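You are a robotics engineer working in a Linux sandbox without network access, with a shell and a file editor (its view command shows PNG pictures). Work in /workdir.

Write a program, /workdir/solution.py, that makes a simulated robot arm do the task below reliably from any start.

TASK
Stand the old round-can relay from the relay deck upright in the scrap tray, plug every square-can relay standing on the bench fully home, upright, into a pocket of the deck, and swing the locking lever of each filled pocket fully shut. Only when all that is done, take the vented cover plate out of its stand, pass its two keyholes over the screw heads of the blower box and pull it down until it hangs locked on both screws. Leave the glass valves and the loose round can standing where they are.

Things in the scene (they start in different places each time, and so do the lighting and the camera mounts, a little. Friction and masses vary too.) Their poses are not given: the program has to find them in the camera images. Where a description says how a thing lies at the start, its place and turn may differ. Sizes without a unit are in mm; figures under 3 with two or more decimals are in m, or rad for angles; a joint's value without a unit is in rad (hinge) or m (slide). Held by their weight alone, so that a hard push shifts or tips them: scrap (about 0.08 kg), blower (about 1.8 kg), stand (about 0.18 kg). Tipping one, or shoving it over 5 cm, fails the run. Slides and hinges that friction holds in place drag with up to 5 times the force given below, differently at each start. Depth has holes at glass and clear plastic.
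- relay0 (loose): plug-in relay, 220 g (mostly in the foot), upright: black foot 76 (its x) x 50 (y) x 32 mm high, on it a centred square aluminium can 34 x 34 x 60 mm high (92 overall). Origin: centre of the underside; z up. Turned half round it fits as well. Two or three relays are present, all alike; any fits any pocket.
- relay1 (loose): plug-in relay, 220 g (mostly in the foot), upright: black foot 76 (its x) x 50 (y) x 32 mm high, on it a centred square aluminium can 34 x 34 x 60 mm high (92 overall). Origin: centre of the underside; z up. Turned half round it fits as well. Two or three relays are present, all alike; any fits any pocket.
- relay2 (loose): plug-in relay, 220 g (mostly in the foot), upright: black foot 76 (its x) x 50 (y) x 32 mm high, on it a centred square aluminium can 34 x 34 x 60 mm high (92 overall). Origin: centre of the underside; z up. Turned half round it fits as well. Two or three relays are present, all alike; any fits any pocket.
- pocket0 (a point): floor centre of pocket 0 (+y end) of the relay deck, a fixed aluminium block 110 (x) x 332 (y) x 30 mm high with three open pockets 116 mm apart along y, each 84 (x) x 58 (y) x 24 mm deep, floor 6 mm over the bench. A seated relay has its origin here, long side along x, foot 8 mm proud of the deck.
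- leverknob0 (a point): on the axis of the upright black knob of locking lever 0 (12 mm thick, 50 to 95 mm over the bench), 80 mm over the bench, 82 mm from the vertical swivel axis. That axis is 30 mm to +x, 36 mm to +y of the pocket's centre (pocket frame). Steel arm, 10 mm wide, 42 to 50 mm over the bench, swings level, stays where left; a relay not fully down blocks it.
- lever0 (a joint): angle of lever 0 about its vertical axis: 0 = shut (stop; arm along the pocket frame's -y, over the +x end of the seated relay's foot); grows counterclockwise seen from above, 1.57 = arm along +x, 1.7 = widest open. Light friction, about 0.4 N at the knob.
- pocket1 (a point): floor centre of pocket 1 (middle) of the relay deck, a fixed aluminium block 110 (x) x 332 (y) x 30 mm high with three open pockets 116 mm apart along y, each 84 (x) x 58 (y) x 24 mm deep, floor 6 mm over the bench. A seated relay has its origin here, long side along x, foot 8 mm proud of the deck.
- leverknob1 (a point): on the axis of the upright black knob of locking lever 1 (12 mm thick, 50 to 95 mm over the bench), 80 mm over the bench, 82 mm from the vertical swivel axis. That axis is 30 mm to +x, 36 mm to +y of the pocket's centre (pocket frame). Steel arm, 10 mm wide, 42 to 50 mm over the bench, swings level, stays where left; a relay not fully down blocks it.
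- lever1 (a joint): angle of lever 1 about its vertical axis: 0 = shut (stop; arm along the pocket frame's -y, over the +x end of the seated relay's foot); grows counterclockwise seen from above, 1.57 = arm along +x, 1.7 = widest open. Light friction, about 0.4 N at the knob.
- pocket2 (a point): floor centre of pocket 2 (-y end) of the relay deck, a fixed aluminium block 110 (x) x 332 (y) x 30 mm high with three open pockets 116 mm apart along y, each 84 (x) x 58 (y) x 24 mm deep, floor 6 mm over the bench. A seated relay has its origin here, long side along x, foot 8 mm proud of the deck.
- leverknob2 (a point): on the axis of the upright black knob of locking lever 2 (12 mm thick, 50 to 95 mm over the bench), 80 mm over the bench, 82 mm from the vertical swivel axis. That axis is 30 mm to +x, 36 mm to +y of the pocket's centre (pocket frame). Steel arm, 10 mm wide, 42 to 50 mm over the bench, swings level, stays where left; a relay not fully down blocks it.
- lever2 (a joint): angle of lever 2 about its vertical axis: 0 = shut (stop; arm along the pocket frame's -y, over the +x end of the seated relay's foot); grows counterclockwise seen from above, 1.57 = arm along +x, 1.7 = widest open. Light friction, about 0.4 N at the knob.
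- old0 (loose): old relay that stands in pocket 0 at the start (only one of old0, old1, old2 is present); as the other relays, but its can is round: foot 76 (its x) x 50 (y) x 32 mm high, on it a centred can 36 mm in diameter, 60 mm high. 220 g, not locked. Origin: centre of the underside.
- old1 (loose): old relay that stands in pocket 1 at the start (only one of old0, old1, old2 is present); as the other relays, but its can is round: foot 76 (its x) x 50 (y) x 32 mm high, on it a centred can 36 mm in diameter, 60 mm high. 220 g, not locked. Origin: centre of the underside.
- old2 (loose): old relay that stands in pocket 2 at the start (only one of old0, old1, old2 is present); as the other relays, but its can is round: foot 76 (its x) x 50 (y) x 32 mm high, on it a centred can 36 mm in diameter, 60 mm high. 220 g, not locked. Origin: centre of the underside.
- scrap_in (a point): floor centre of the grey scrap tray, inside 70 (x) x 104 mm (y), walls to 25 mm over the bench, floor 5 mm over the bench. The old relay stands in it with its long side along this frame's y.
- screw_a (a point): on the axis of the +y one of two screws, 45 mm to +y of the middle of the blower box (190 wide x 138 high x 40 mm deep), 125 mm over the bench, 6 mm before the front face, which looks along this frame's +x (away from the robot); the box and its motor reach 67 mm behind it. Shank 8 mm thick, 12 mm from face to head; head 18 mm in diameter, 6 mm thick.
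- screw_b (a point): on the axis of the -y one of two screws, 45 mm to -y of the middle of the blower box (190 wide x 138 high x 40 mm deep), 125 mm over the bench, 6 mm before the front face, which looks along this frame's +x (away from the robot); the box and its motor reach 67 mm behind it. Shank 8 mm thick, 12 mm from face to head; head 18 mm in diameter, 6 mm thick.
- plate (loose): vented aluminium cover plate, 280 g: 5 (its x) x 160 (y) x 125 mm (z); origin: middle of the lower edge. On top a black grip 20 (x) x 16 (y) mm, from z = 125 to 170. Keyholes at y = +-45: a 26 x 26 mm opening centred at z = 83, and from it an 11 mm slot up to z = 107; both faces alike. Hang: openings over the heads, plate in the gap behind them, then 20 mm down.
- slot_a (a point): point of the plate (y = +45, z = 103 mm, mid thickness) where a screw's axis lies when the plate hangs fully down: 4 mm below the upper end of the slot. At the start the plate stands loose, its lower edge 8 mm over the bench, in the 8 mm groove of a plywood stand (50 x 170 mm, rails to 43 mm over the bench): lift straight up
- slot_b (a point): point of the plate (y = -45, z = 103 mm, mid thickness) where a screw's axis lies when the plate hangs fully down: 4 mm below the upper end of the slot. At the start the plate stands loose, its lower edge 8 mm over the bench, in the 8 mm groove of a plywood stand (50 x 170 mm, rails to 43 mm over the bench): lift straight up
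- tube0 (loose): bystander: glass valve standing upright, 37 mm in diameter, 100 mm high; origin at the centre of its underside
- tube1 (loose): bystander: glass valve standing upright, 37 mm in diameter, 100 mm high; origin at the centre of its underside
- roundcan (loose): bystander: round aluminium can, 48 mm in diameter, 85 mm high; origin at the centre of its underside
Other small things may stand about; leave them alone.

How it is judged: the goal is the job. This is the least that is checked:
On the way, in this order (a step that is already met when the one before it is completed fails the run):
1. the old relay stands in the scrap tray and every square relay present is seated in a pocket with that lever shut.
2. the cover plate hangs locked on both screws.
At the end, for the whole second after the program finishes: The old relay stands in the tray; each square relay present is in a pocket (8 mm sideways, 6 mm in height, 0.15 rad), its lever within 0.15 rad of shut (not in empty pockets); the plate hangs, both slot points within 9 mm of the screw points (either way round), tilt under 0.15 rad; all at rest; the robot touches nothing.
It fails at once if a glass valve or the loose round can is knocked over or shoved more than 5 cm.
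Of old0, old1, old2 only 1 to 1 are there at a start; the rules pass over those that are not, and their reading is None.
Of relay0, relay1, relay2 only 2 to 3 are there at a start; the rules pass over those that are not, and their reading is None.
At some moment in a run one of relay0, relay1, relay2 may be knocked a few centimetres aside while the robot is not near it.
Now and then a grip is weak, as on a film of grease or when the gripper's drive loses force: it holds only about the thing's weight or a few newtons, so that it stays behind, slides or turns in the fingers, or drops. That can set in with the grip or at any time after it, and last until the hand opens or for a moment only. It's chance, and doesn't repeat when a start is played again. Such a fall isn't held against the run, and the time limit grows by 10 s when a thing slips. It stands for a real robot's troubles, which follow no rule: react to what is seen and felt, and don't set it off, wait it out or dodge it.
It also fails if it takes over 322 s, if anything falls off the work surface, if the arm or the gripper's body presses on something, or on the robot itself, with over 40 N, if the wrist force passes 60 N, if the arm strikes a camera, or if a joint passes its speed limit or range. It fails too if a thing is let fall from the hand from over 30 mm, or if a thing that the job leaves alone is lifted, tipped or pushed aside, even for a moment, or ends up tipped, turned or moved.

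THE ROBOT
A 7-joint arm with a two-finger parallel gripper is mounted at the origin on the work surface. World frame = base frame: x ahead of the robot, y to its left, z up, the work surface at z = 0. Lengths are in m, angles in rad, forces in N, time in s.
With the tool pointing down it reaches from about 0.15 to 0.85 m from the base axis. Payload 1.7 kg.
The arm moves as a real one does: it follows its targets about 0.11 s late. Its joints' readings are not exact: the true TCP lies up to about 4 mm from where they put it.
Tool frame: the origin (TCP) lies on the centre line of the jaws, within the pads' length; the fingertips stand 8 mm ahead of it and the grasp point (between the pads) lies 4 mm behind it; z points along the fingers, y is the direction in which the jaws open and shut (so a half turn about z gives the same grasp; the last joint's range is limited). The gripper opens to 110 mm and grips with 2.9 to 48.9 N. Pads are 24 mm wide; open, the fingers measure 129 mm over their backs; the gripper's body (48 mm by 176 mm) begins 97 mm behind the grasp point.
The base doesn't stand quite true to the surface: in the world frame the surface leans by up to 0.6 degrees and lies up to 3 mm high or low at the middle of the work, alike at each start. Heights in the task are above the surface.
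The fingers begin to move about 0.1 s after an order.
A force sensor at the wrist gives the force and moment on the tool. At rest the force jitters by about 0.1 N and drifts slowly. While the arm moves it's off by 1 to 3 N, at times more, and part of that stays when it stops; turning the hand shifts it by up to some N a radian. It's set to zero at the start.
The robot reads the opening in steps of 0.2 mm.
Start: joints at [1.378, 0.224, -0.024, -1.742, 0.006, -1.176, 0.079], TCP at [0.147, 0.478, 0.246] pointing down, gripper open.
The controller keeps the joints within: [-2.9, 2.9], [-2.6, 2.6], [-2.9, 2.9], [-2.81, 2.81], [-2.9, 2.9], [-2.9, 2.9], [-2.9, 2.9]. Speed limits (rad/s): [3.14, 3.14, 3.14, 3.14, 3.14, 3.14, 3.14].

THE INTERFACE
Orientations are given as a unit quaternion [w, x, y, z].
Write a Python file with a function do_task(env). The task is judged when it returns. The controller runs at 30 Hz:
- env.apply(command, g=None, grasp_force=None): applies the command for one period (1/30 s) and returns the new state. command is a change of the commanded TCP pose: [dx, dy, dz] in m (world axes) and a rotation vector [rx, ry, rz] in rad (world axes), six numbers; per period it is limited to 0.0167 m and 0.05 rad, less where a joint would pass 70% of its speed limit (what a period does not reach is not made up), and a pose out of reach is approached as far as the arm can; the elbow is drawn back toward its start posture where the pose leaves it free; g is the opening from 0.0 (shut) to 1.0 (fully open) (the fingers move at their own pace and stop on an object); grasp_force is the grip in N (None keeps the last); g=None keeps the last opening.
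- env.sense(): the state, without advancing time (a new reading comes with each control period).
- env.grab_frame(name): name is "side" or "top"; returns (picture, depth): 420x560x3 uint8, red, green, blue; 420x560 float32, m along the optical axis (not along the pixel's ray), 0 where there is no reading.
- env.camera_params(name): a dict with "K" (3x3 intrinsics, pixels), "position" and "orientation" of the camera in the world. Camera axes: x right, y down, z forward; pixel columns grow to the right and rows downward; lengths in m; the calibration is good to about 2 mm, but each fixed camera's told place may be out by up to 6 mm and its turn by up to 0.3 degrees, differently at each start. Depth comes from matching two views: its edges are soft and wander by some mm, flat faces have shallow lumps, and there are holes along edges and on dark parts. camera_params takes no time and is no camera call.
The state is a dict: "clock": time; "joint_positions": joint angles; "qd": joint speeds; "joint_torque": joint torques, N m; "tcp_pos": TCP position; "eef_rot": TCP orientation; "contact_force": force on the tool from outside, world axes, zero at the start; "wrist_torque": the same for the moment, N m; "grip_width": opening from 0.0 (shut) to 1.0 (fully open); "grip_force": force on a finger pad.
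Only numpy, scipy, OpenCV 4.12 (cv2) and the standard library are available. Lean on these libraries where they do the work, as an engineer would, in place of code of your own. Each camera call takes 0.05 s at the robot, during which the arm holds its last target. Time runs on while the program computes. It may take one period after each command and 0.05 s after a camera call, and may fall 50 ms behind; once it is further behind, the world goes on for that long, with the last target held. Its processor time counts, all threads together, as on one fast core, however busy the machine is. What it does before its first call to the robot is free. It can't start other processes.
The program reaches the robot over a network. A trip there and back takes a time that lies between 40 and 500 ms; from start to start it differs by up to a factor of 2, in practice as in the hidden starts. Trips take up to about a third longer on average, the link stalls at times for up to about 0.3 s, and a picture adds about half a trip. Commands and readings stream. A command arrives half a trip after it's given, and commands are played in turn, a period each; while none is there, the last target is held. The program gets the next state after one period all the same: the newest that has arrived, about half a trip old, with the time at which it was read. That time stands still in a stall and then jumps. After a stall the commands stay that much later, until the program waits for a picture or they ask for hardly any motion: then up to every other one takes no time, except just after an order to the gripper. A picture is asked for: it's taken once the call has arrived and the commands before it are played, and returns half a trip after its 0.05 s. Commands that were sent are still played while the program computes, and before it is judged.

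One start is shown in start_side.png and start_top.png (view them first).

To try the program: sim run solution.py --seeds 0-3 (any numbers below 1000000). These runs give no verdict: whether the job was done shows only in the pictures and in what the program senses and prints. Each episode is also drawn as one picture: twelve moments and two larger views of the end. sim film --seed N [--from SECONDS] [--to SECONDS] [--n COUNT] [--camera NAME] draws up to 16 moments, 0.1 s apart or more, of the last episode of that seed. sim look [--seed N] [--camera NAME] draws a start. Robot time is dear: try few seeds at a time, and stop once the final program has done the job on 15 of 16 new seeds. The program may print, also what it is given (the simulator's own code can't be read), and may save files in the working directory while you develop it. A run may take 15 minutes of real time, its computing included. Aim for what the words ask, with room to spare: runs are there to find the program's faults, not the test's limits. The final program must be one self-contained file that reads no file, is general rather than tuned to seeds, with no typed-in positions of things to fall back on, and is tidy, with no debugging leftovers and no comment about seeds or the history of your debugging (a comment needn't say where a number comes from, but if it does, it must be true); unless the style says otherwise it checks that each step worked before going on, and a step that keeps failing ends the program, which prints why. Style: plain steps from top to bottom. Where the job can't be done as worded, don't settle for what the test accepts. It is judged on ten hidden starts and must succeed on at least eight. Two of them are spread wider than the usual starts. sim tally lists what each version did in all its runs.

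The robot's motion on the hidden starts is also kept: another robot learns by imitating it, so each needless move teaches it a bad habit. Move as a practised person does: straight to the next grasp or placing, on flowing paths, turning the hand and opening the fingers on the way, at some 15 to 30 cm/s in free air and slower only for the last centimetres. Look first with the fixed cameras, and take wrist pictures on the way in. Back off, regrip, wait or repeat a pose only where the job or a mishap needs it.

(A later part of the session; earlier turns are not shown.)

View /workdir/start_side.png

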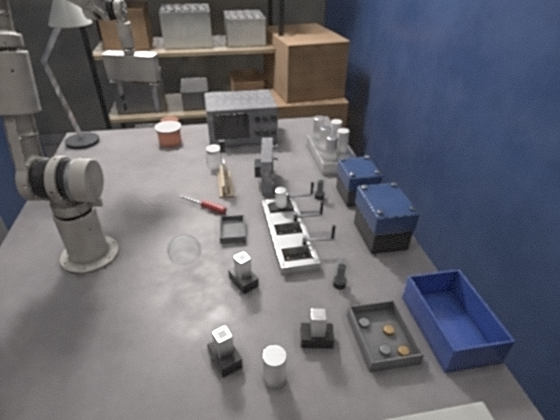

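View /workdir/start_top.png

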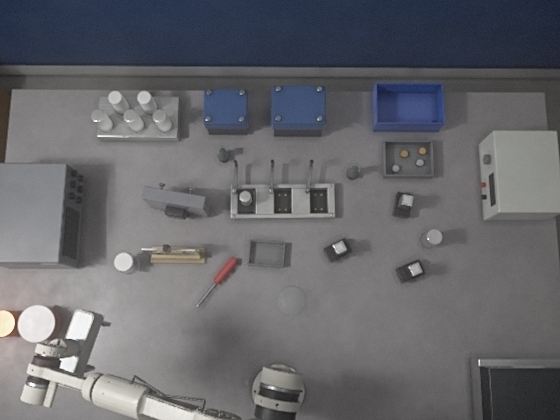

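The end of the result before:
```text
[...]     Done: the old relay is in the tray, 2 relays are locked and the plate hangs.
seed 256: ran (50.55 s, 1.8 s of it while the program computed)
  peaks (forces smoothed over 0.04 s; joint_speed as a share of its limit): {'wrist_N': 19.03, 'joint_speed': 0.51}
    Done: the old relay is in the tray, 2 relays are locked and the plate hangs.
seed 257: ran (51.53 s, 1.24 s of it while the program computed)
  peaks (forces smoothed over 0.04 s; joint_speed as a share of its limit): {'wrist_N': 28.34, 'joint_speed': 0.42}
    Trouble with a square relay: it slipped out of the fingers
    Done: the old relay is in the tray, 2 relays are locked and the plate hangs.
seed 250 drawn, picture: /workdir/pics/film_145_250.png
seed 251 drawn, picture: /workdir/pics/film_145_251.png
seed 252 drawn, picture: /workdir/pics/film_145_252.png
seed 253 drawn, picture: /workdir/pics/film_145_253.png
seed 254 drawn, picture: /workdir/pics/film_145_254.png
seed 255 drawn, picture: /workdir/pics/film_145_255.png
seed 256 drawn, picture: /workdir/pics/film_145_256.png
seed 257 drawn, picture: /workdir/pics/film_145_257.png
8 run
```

```bash
cd /workdir && export OMP_NUM_THREADS=1 && md5sum solution.py; sim run solution.py --seeds 258-265 | grep -v '^  printed'
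```

```text
249c1f094b9cffe327111bb84f8ef69e  solution.py
seed 258: ran (64.95 s, 1.36 s of it while the program computed)
  peaks (forces smoothed over 0.04 s; joint_speed as a share of its limit): {'wrist_N': 29.39, 'joint_speed': 0.54}
    Trouble with the old relay: it was not felt to reach the floor
    Done: the old relay is in the tray, 3 relays are locked and the plate hangs.
seed 259: ran (47.53 s, 1.34 s of it while the program computed)
  peaks (forces smoothed over 0.04 s; joint_speed as a share of its limit): {'wrist_N': 15.85, 'joint_speed': 0.56}
    Done: the old relay is in the tray, 2 relays are locked and the plate hangs.
seed 260: ran (47.06 s, 1.24 s of it while the program computed)
  peaks (forces smoothed over 0.04 s; joint_speed as a share of its limit): {'wrist_N': 28.41, 'joint_speed': 0.49}
    Done: the old relay is in the tray, 2 relays are locked and the plate hangs.
seed 261: ran (63.03 s, 1.69 s of it while the program computed)
  peaks (forces smoothed over 0.04 s; joint_speed as a share of its limit): {'wrist_N': 17.72, 'joint_speed': 0.48}
    Done: the old relay is in the tray, 3 relays are locked and the plate hangs.
seed 262: ran (49.97 s, 1.59 s of it while the program computed)
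  peaks (forces smoothed over 0.04 s; joint_speed as a share of its limit): {'wrist_N': 24.07, 'joint_speed': 0.47}
    A square relay has moved by 43 mm
    Done: the old relay is in the tray, 2 relays are locked and the plate hangs.
seed 263: ran (51.87 s, 1.69 s of it while the program computed)
  peaks (forces smoothed over 0.04 s; joint_speed as a share of its limit): {'wrist_N': 22.04, 'joint_speed': 0.42}
    A square relay has moved by 40 mm
    Done: the old relay is in the tray, 2 relays are locked and the plate hangs.
seed 264: ran (58.91 s, 1.33 s of it while the program computed)
  peaks (forces smoothed over 0.04 s; joint_speed as a share of its limit): {'wrist_N': 14.55, 'joint_speed': 0.51}
    Done: the old relay is in the tray, 3 relays are locked and the plate hangs.
seed 265: ran (65.33 s, 1.37 s of it while the program computed)
  peaks (forces smoothed over 0.04 s; joint_speed as a share of its limit): {'wrist_N': 13.15, 'joint_speed': 0.5}
    Trouble with a square relay: it slipped out of the fingers
    Done: the old relay is in the tray, 3 relays are locked and the plate hangs.
seed 258 drawn, picture: /workdir/pics/film_153_258.png
seed 259 drawn, picture: /workdir/pics/film_153_259.png
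seed 260 drawn, picture: /workdir/pics/film_153_260.png
seed 261 drawn, picture: /workdir/pics/film_153_261.png
seed 262 drawn, picture: /workdir/pics/film_153_262.png
seed 263 drawn, picture: /workdir/pics/film_153_263.png
seed 264 drawn, picture: /workdir/pics/film_153_264.png
seed 265 drawn, picture: /workdir/pics/film_153_265.png
8 run
```

```bash
cd /workdir && python3 - <<'E'
import cv2,glob,numpy as np
for k,rng in enumerate((range(250,258),range(258,266))):
    ims=[]
    for s in rng:
        im=cv2.imread(glob.glob(f'pics/film_*_{s}.png')[0])[805:1035,70:520]
        im=cv2.resize(im,None,fx=1.7,fy=1.7,interpolation=cv2.INTER_CUBIC);cv2.putText(im,str(s),(5,22),0,.8,(0,255,255),2);ims.append(im)
    cv2.imwrite(f'end{k}.png',np.vstack([np.hstack(ims[i:i+2]) for i in range(0,8,2)]))
E
sim tally | tail -22 | cut -c1-190; grep -n 'DBG\|seed\|open(.*\.\(pkl\|txt\)' solution.py; wc -l solution.py; grep -n '#' solution.py | grep -v -- '-----' | cut -c1-130
```

View /workdir/end0.png

View /workdir/end1.png

```text
versions 1-41: 112 runs
version 42, dev_223.py: 1 runs, on seeds 223; peak wrist force 30 N, highest fall 0 mm, largest shift of a thing to be left alone 0 mm
version 43, dev_223.py: 1 runs, on seeds 223; peak wrist force 30 N, highest fall 0 mm, largest shift of a thing to be left alone 0 mm
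version 44, solution.py: 8 runs, on seeds 230-237; peak wrist force 44 N, highest fall 2 mm, largest shift of a thing to be left alone 0 mm
version 45, dev_232.py: 1 runs, on seeds 232; peak wrist force 18 N, highest fall 0 mm, largest shift of a thing to be left alone 0 mm
version 46, dev_232.py: 1 runs, on seeds 232; peak wrist force 21 N, highest fall 0 mm, largest shift of a thing to be left alone 0 mm
version 47, solution.py: 8 runs, on seeds 240-247; peak wrist force 34 N, highest fall 0 mm, largest shift of a thing to be left alone 5 mm
version 48, dev_242.py: 1 runs, on seeds 242; peak wrist force 13 N, highest fall 0 mm, largest shift of a thing to be left alone 5 mm
version 49, dev_241.py: 1 runs, on seeds 241; peak wrist force 24 N, highest fall 4 mm, largest shift of a thing to be left alone 0 mm
version 50, dev_244.py: 1 runs, on seeds 244; peak wrist force 35 N, highest fall 3 mm, largest shift of a thing to be left alone 0 mm
version 51, dev_241.py: 1 runs, on seeds 241; peak wrist force 26 N, highest fall 2 mm, largest shift of a thing to be left alone 0 mm
version 52, dev_244.py: 1 runs, on seeds 244; peak wrist force 35 N, highest fall 4 mm, largest shift of a thing to be left alone 1 mm
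version 53, solution.py as it stands: 16 runs, on seeds 250-265; peak wrist force 29 N, highest fall 0 mm, largest shift of a thing to be left alone 12 mm
1224 solution.py
58:# How a box shows: by an outline darker, brighter or just other than its surroundings, by all
59:# its edges, as a thin bright line, or only by hiding what is behind it.
121:# The hand's frame lies at the TCP, z toward the wrist and y along the jaws.
624:    # Along the side camera's line of sight only the top view's faint edges tell, so that line is scanned
625:    # finely, and rival fits on it add to the doubt.
794:# A hold is the height of the TCP over the held thing's underside.
797:# Heights of the TCP at which the empty hand clears the relays, and at which it clears the plate.
799:# Heights of the underside of a carried relay, of the carried plate and of the hung plate.
953:    # An open lever's arm can overhang the pocket's +y corner, so the foot passes it from the -y side.
986:    # Across the jaws the catch also swings the foot toward the rim, so the shift is longer that way.
1003:    # The hand's height is known to a few mm; a relay left on a rim stands about 10 mm or more too high.
1121:        # Touching the bench shows how far the plate has slid in the fingers; if it has not, it is off sideways.
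1142:        # Stopped at once, the plate is still on the heads. Stopped later, it is on the corners of its slots,
1143:        # which push it the way it has to go.
```

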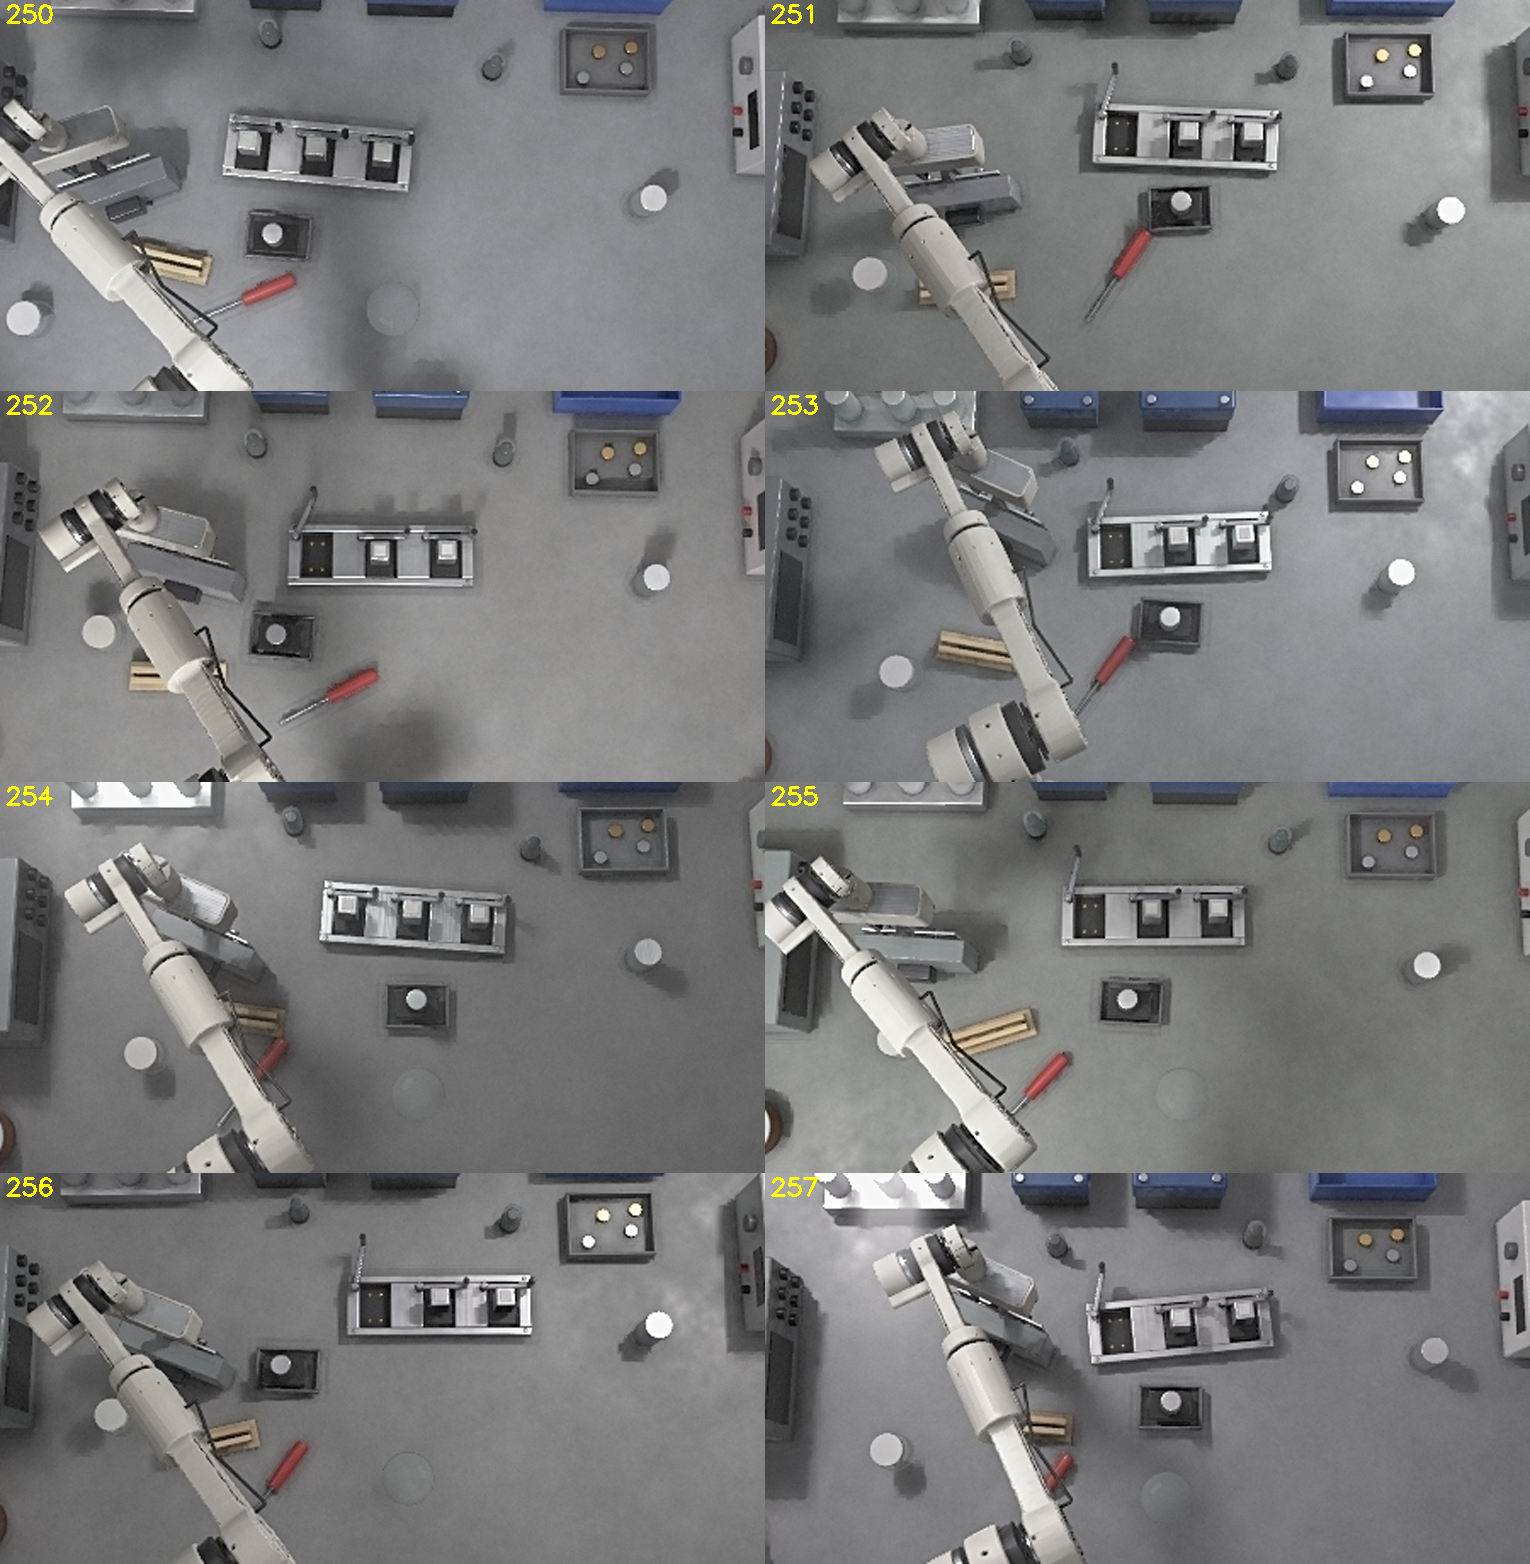

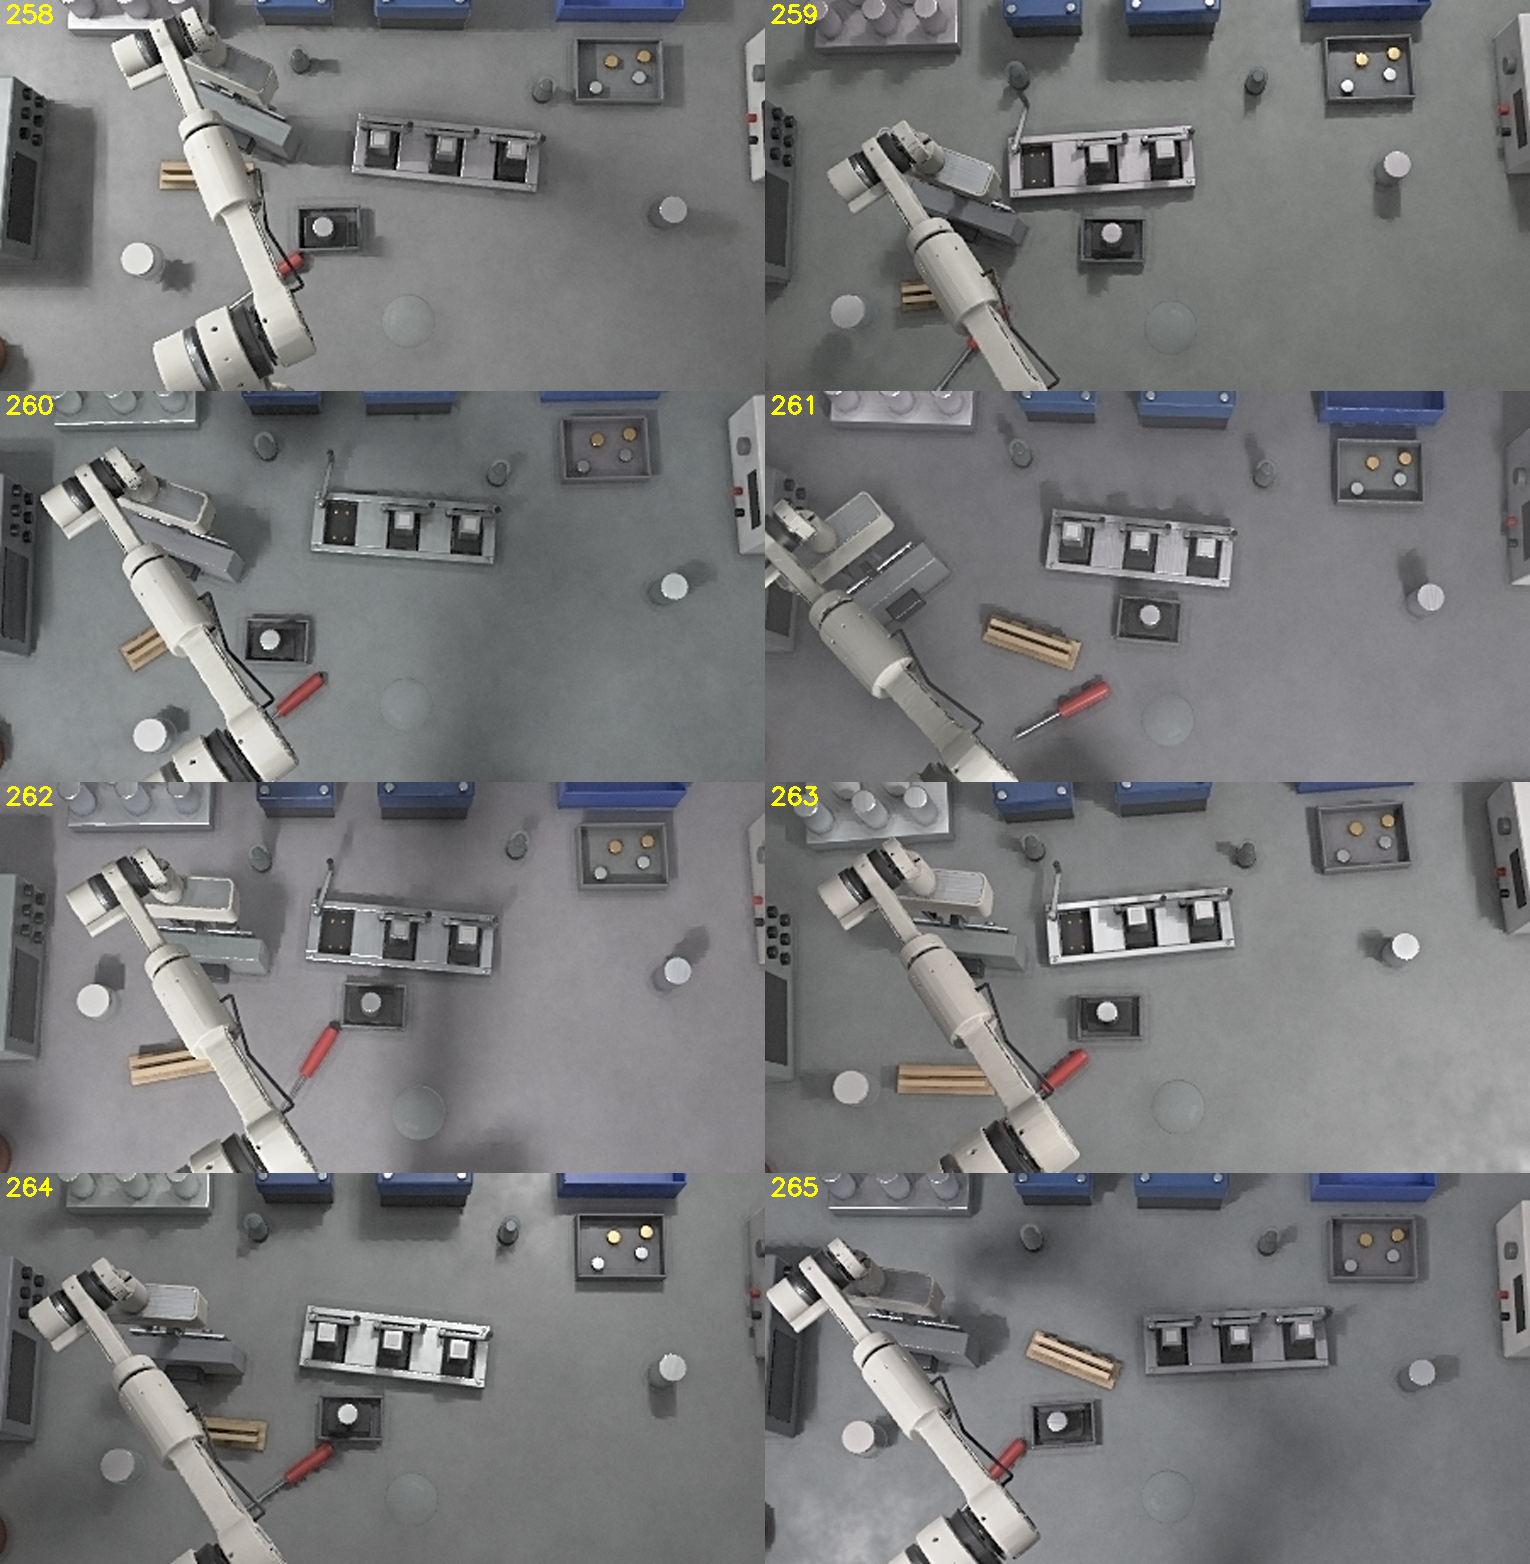

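```bash
cd /workdir && for s in $(seq 250 265); do sim film --seed $s --n 2 --camera top; done; python3 -c "
import cv2,glob;print(cv2.imread(sorted(glob.glob('pics/part_*_253.png'))[-1]).shape)"
```

```text
picture: /workdir/pics/part_5_250.png
picture: /workdir/pics/part_6_251.png
picture: /workdir/pics/part_7_252.png
picture: /workdir/pics/part_8_253.png
picture: /workdir/pics/part_9_254.png
picture: /workdir/pics/part_10_255.png
picture: /workdir/pics/part_11_256.png
picture: /workdir/pics/part_12_257.png
picture: /workdir/pics/part_13_258.png
picture: /workdir/pics/part_14_259.png
picture: /workdir/pics/part_15_260.png
picture: /workdir/pics/part_16_261.png
picture: /workdir/pics/part_17_262.png
picture: /workdir/pics/part_18_263.png
picture: /workdir/pics/part_19_264.png
picture: /workdir/pics/part_20_265.png
(450, 1200, 3)
```

```bash
cd /workdir && python3 - <<'E'
import cv2,glob,numpy as np
ims=[]
for s in range(250,266):
    im=cv2.imread(glob.glob(f'pics/part_*_{s}.png')[0],0).astype(float)
    d=np.clip(128+2.5*(im[:,600:]-im[:,:600]),0,255).astype(np.uint8)[130:350,90:510].copy()
    d=cv2.resize(d,None,fx=1.25,fy=1.25);cv2.putText(d,str(s),(460,265),0,.8,0,2);ims.append(d)
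ims+=[ims[0]*0]*2
cv2.imwrite('o.png',np.vstack([np.hstack(ims[i:i+3]) for i in range(0,18,3)]))
E
```

View /workdir/o.png

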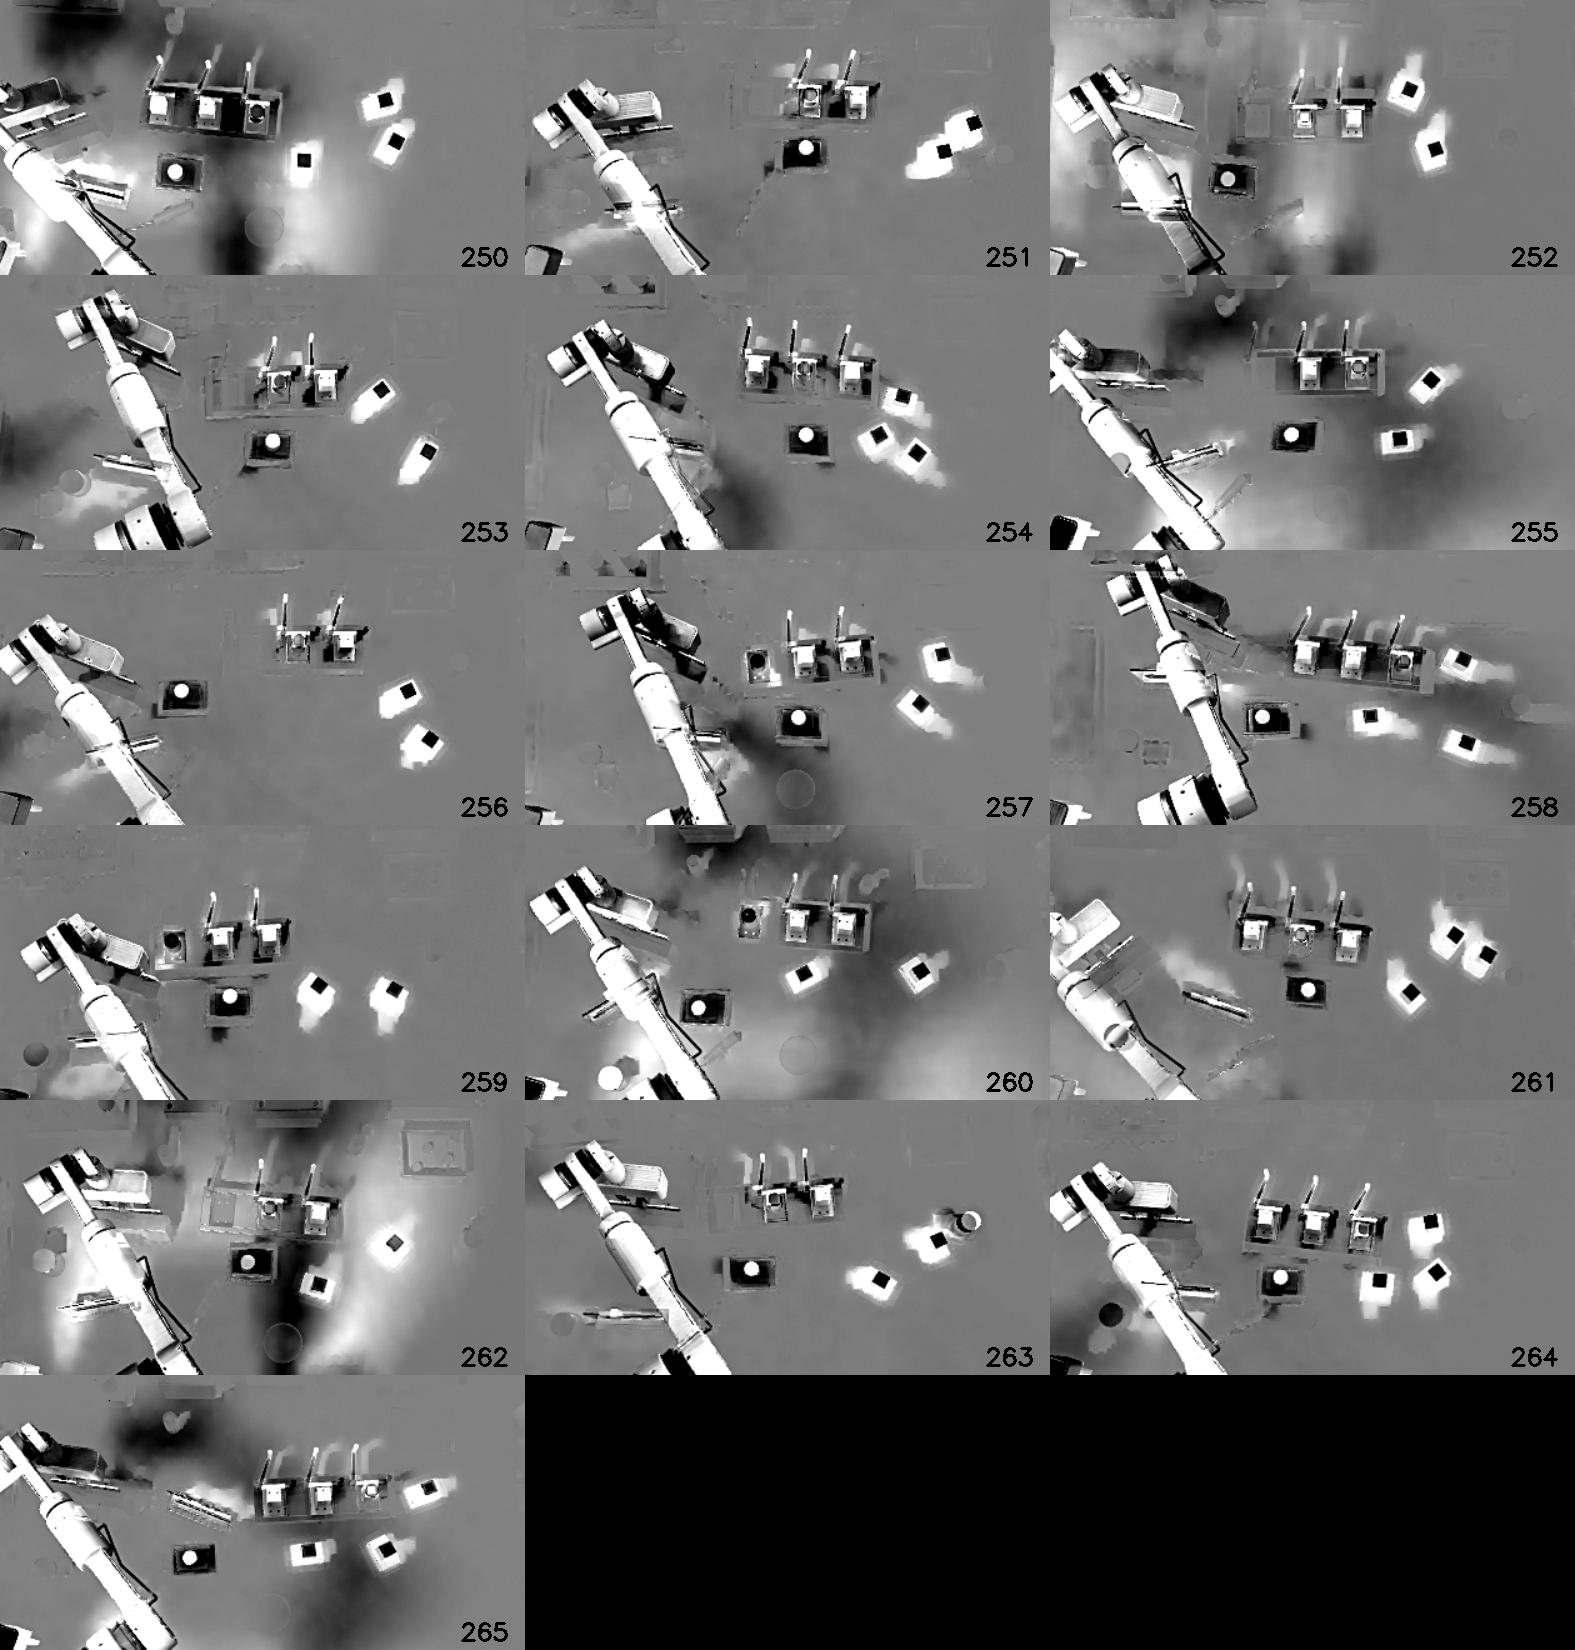

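```bash
cd /workdir && sim film --seed 263 --from 0 --to 30 --n 16 --camera side && python3 - <<'E'
import cv2,glob,os,numpy as np
im=cv2.imread(max(glob.glob('pics/part_*_263.png'),key=os.path.getmtime))
T=[]
for i in range(16):
    t=im[225*(i//4):225*(i//4+1),300*(i%4):300*(i%4+1)][130:215,110:200]
    t=cv2.resize(t,None,fx=4,fy=4,interpolation=cv2.INTER_CUBIC);cv2.putText(t,f'{2*i}s',(4,20),0,.7,(0,255,255),2)
    for y in range(0,340,40):cv2.line(t,(250,y),(290,y),(0,0,255),1)
    T.append(t)
cv2.imwrite('o.png',np.vstack([np.hstack(T[i:i+4]) for i in range(0,16,4)]))
E
```

View /workdir/o.png

```text
picture: /workdir/pics/part_21_263.png
```

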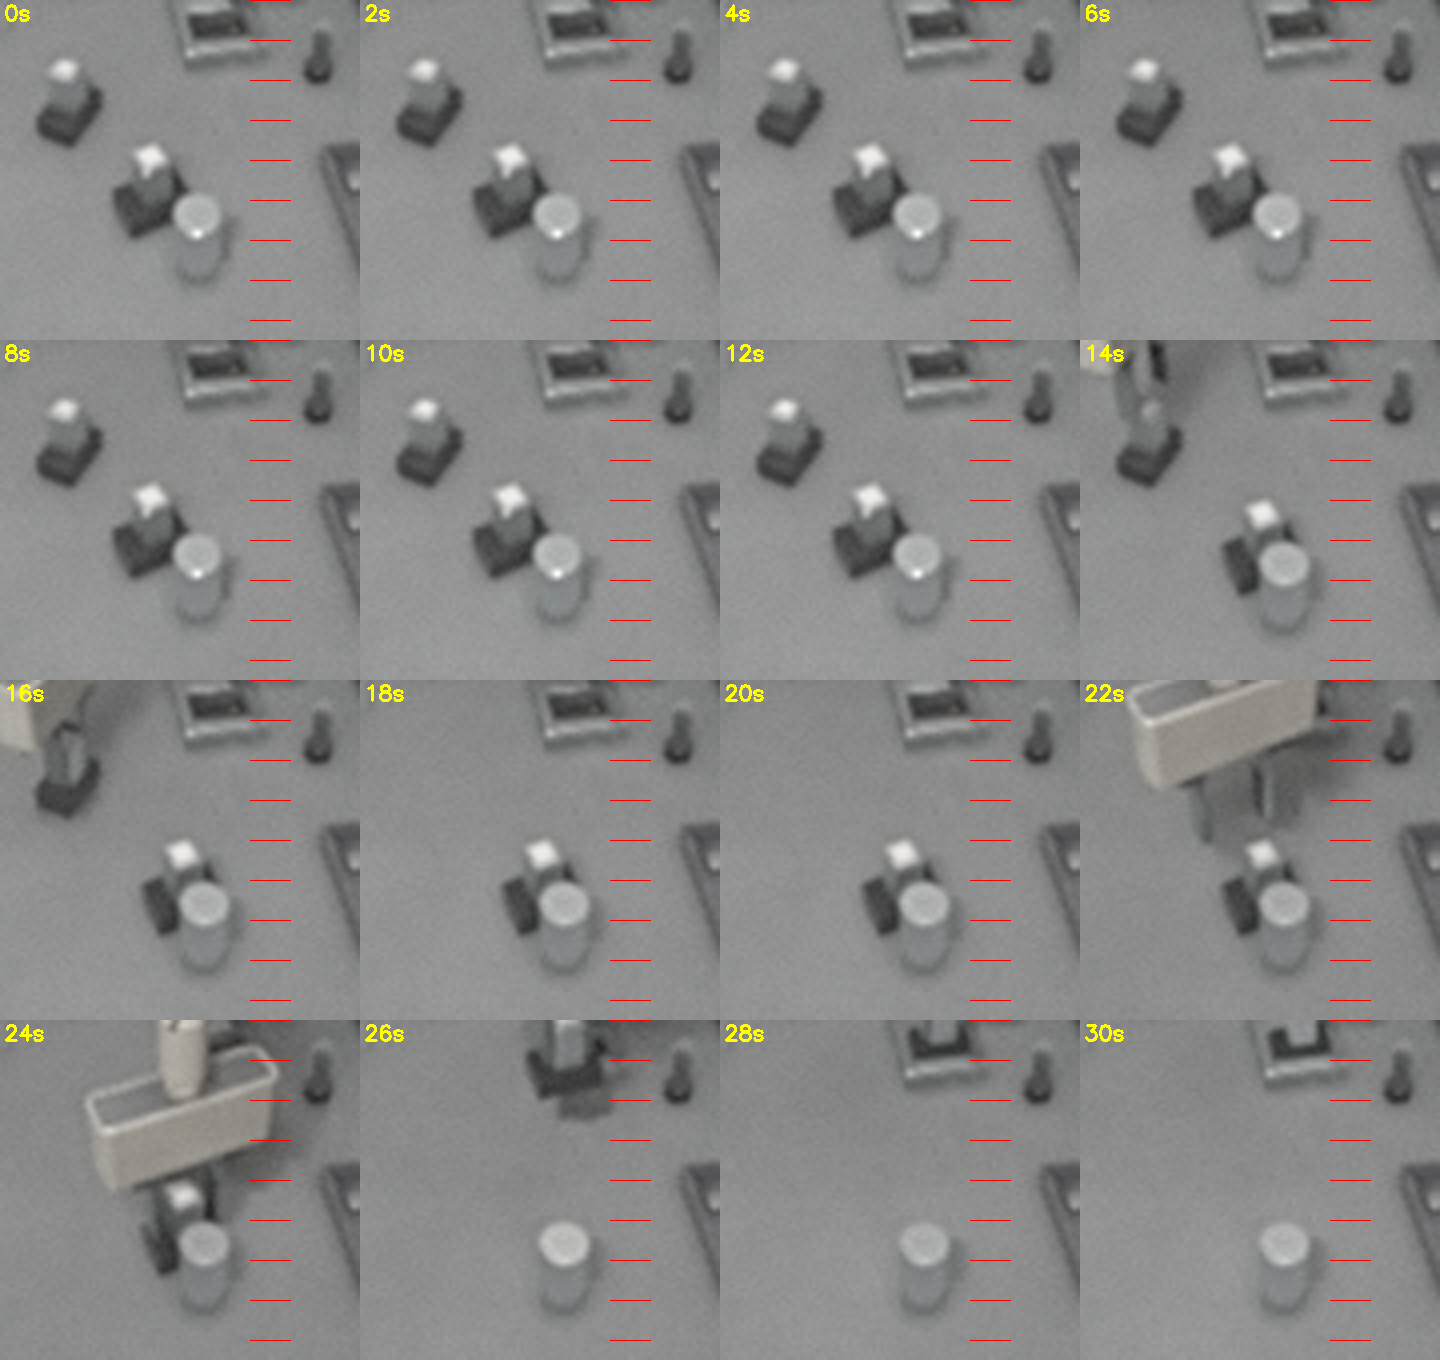

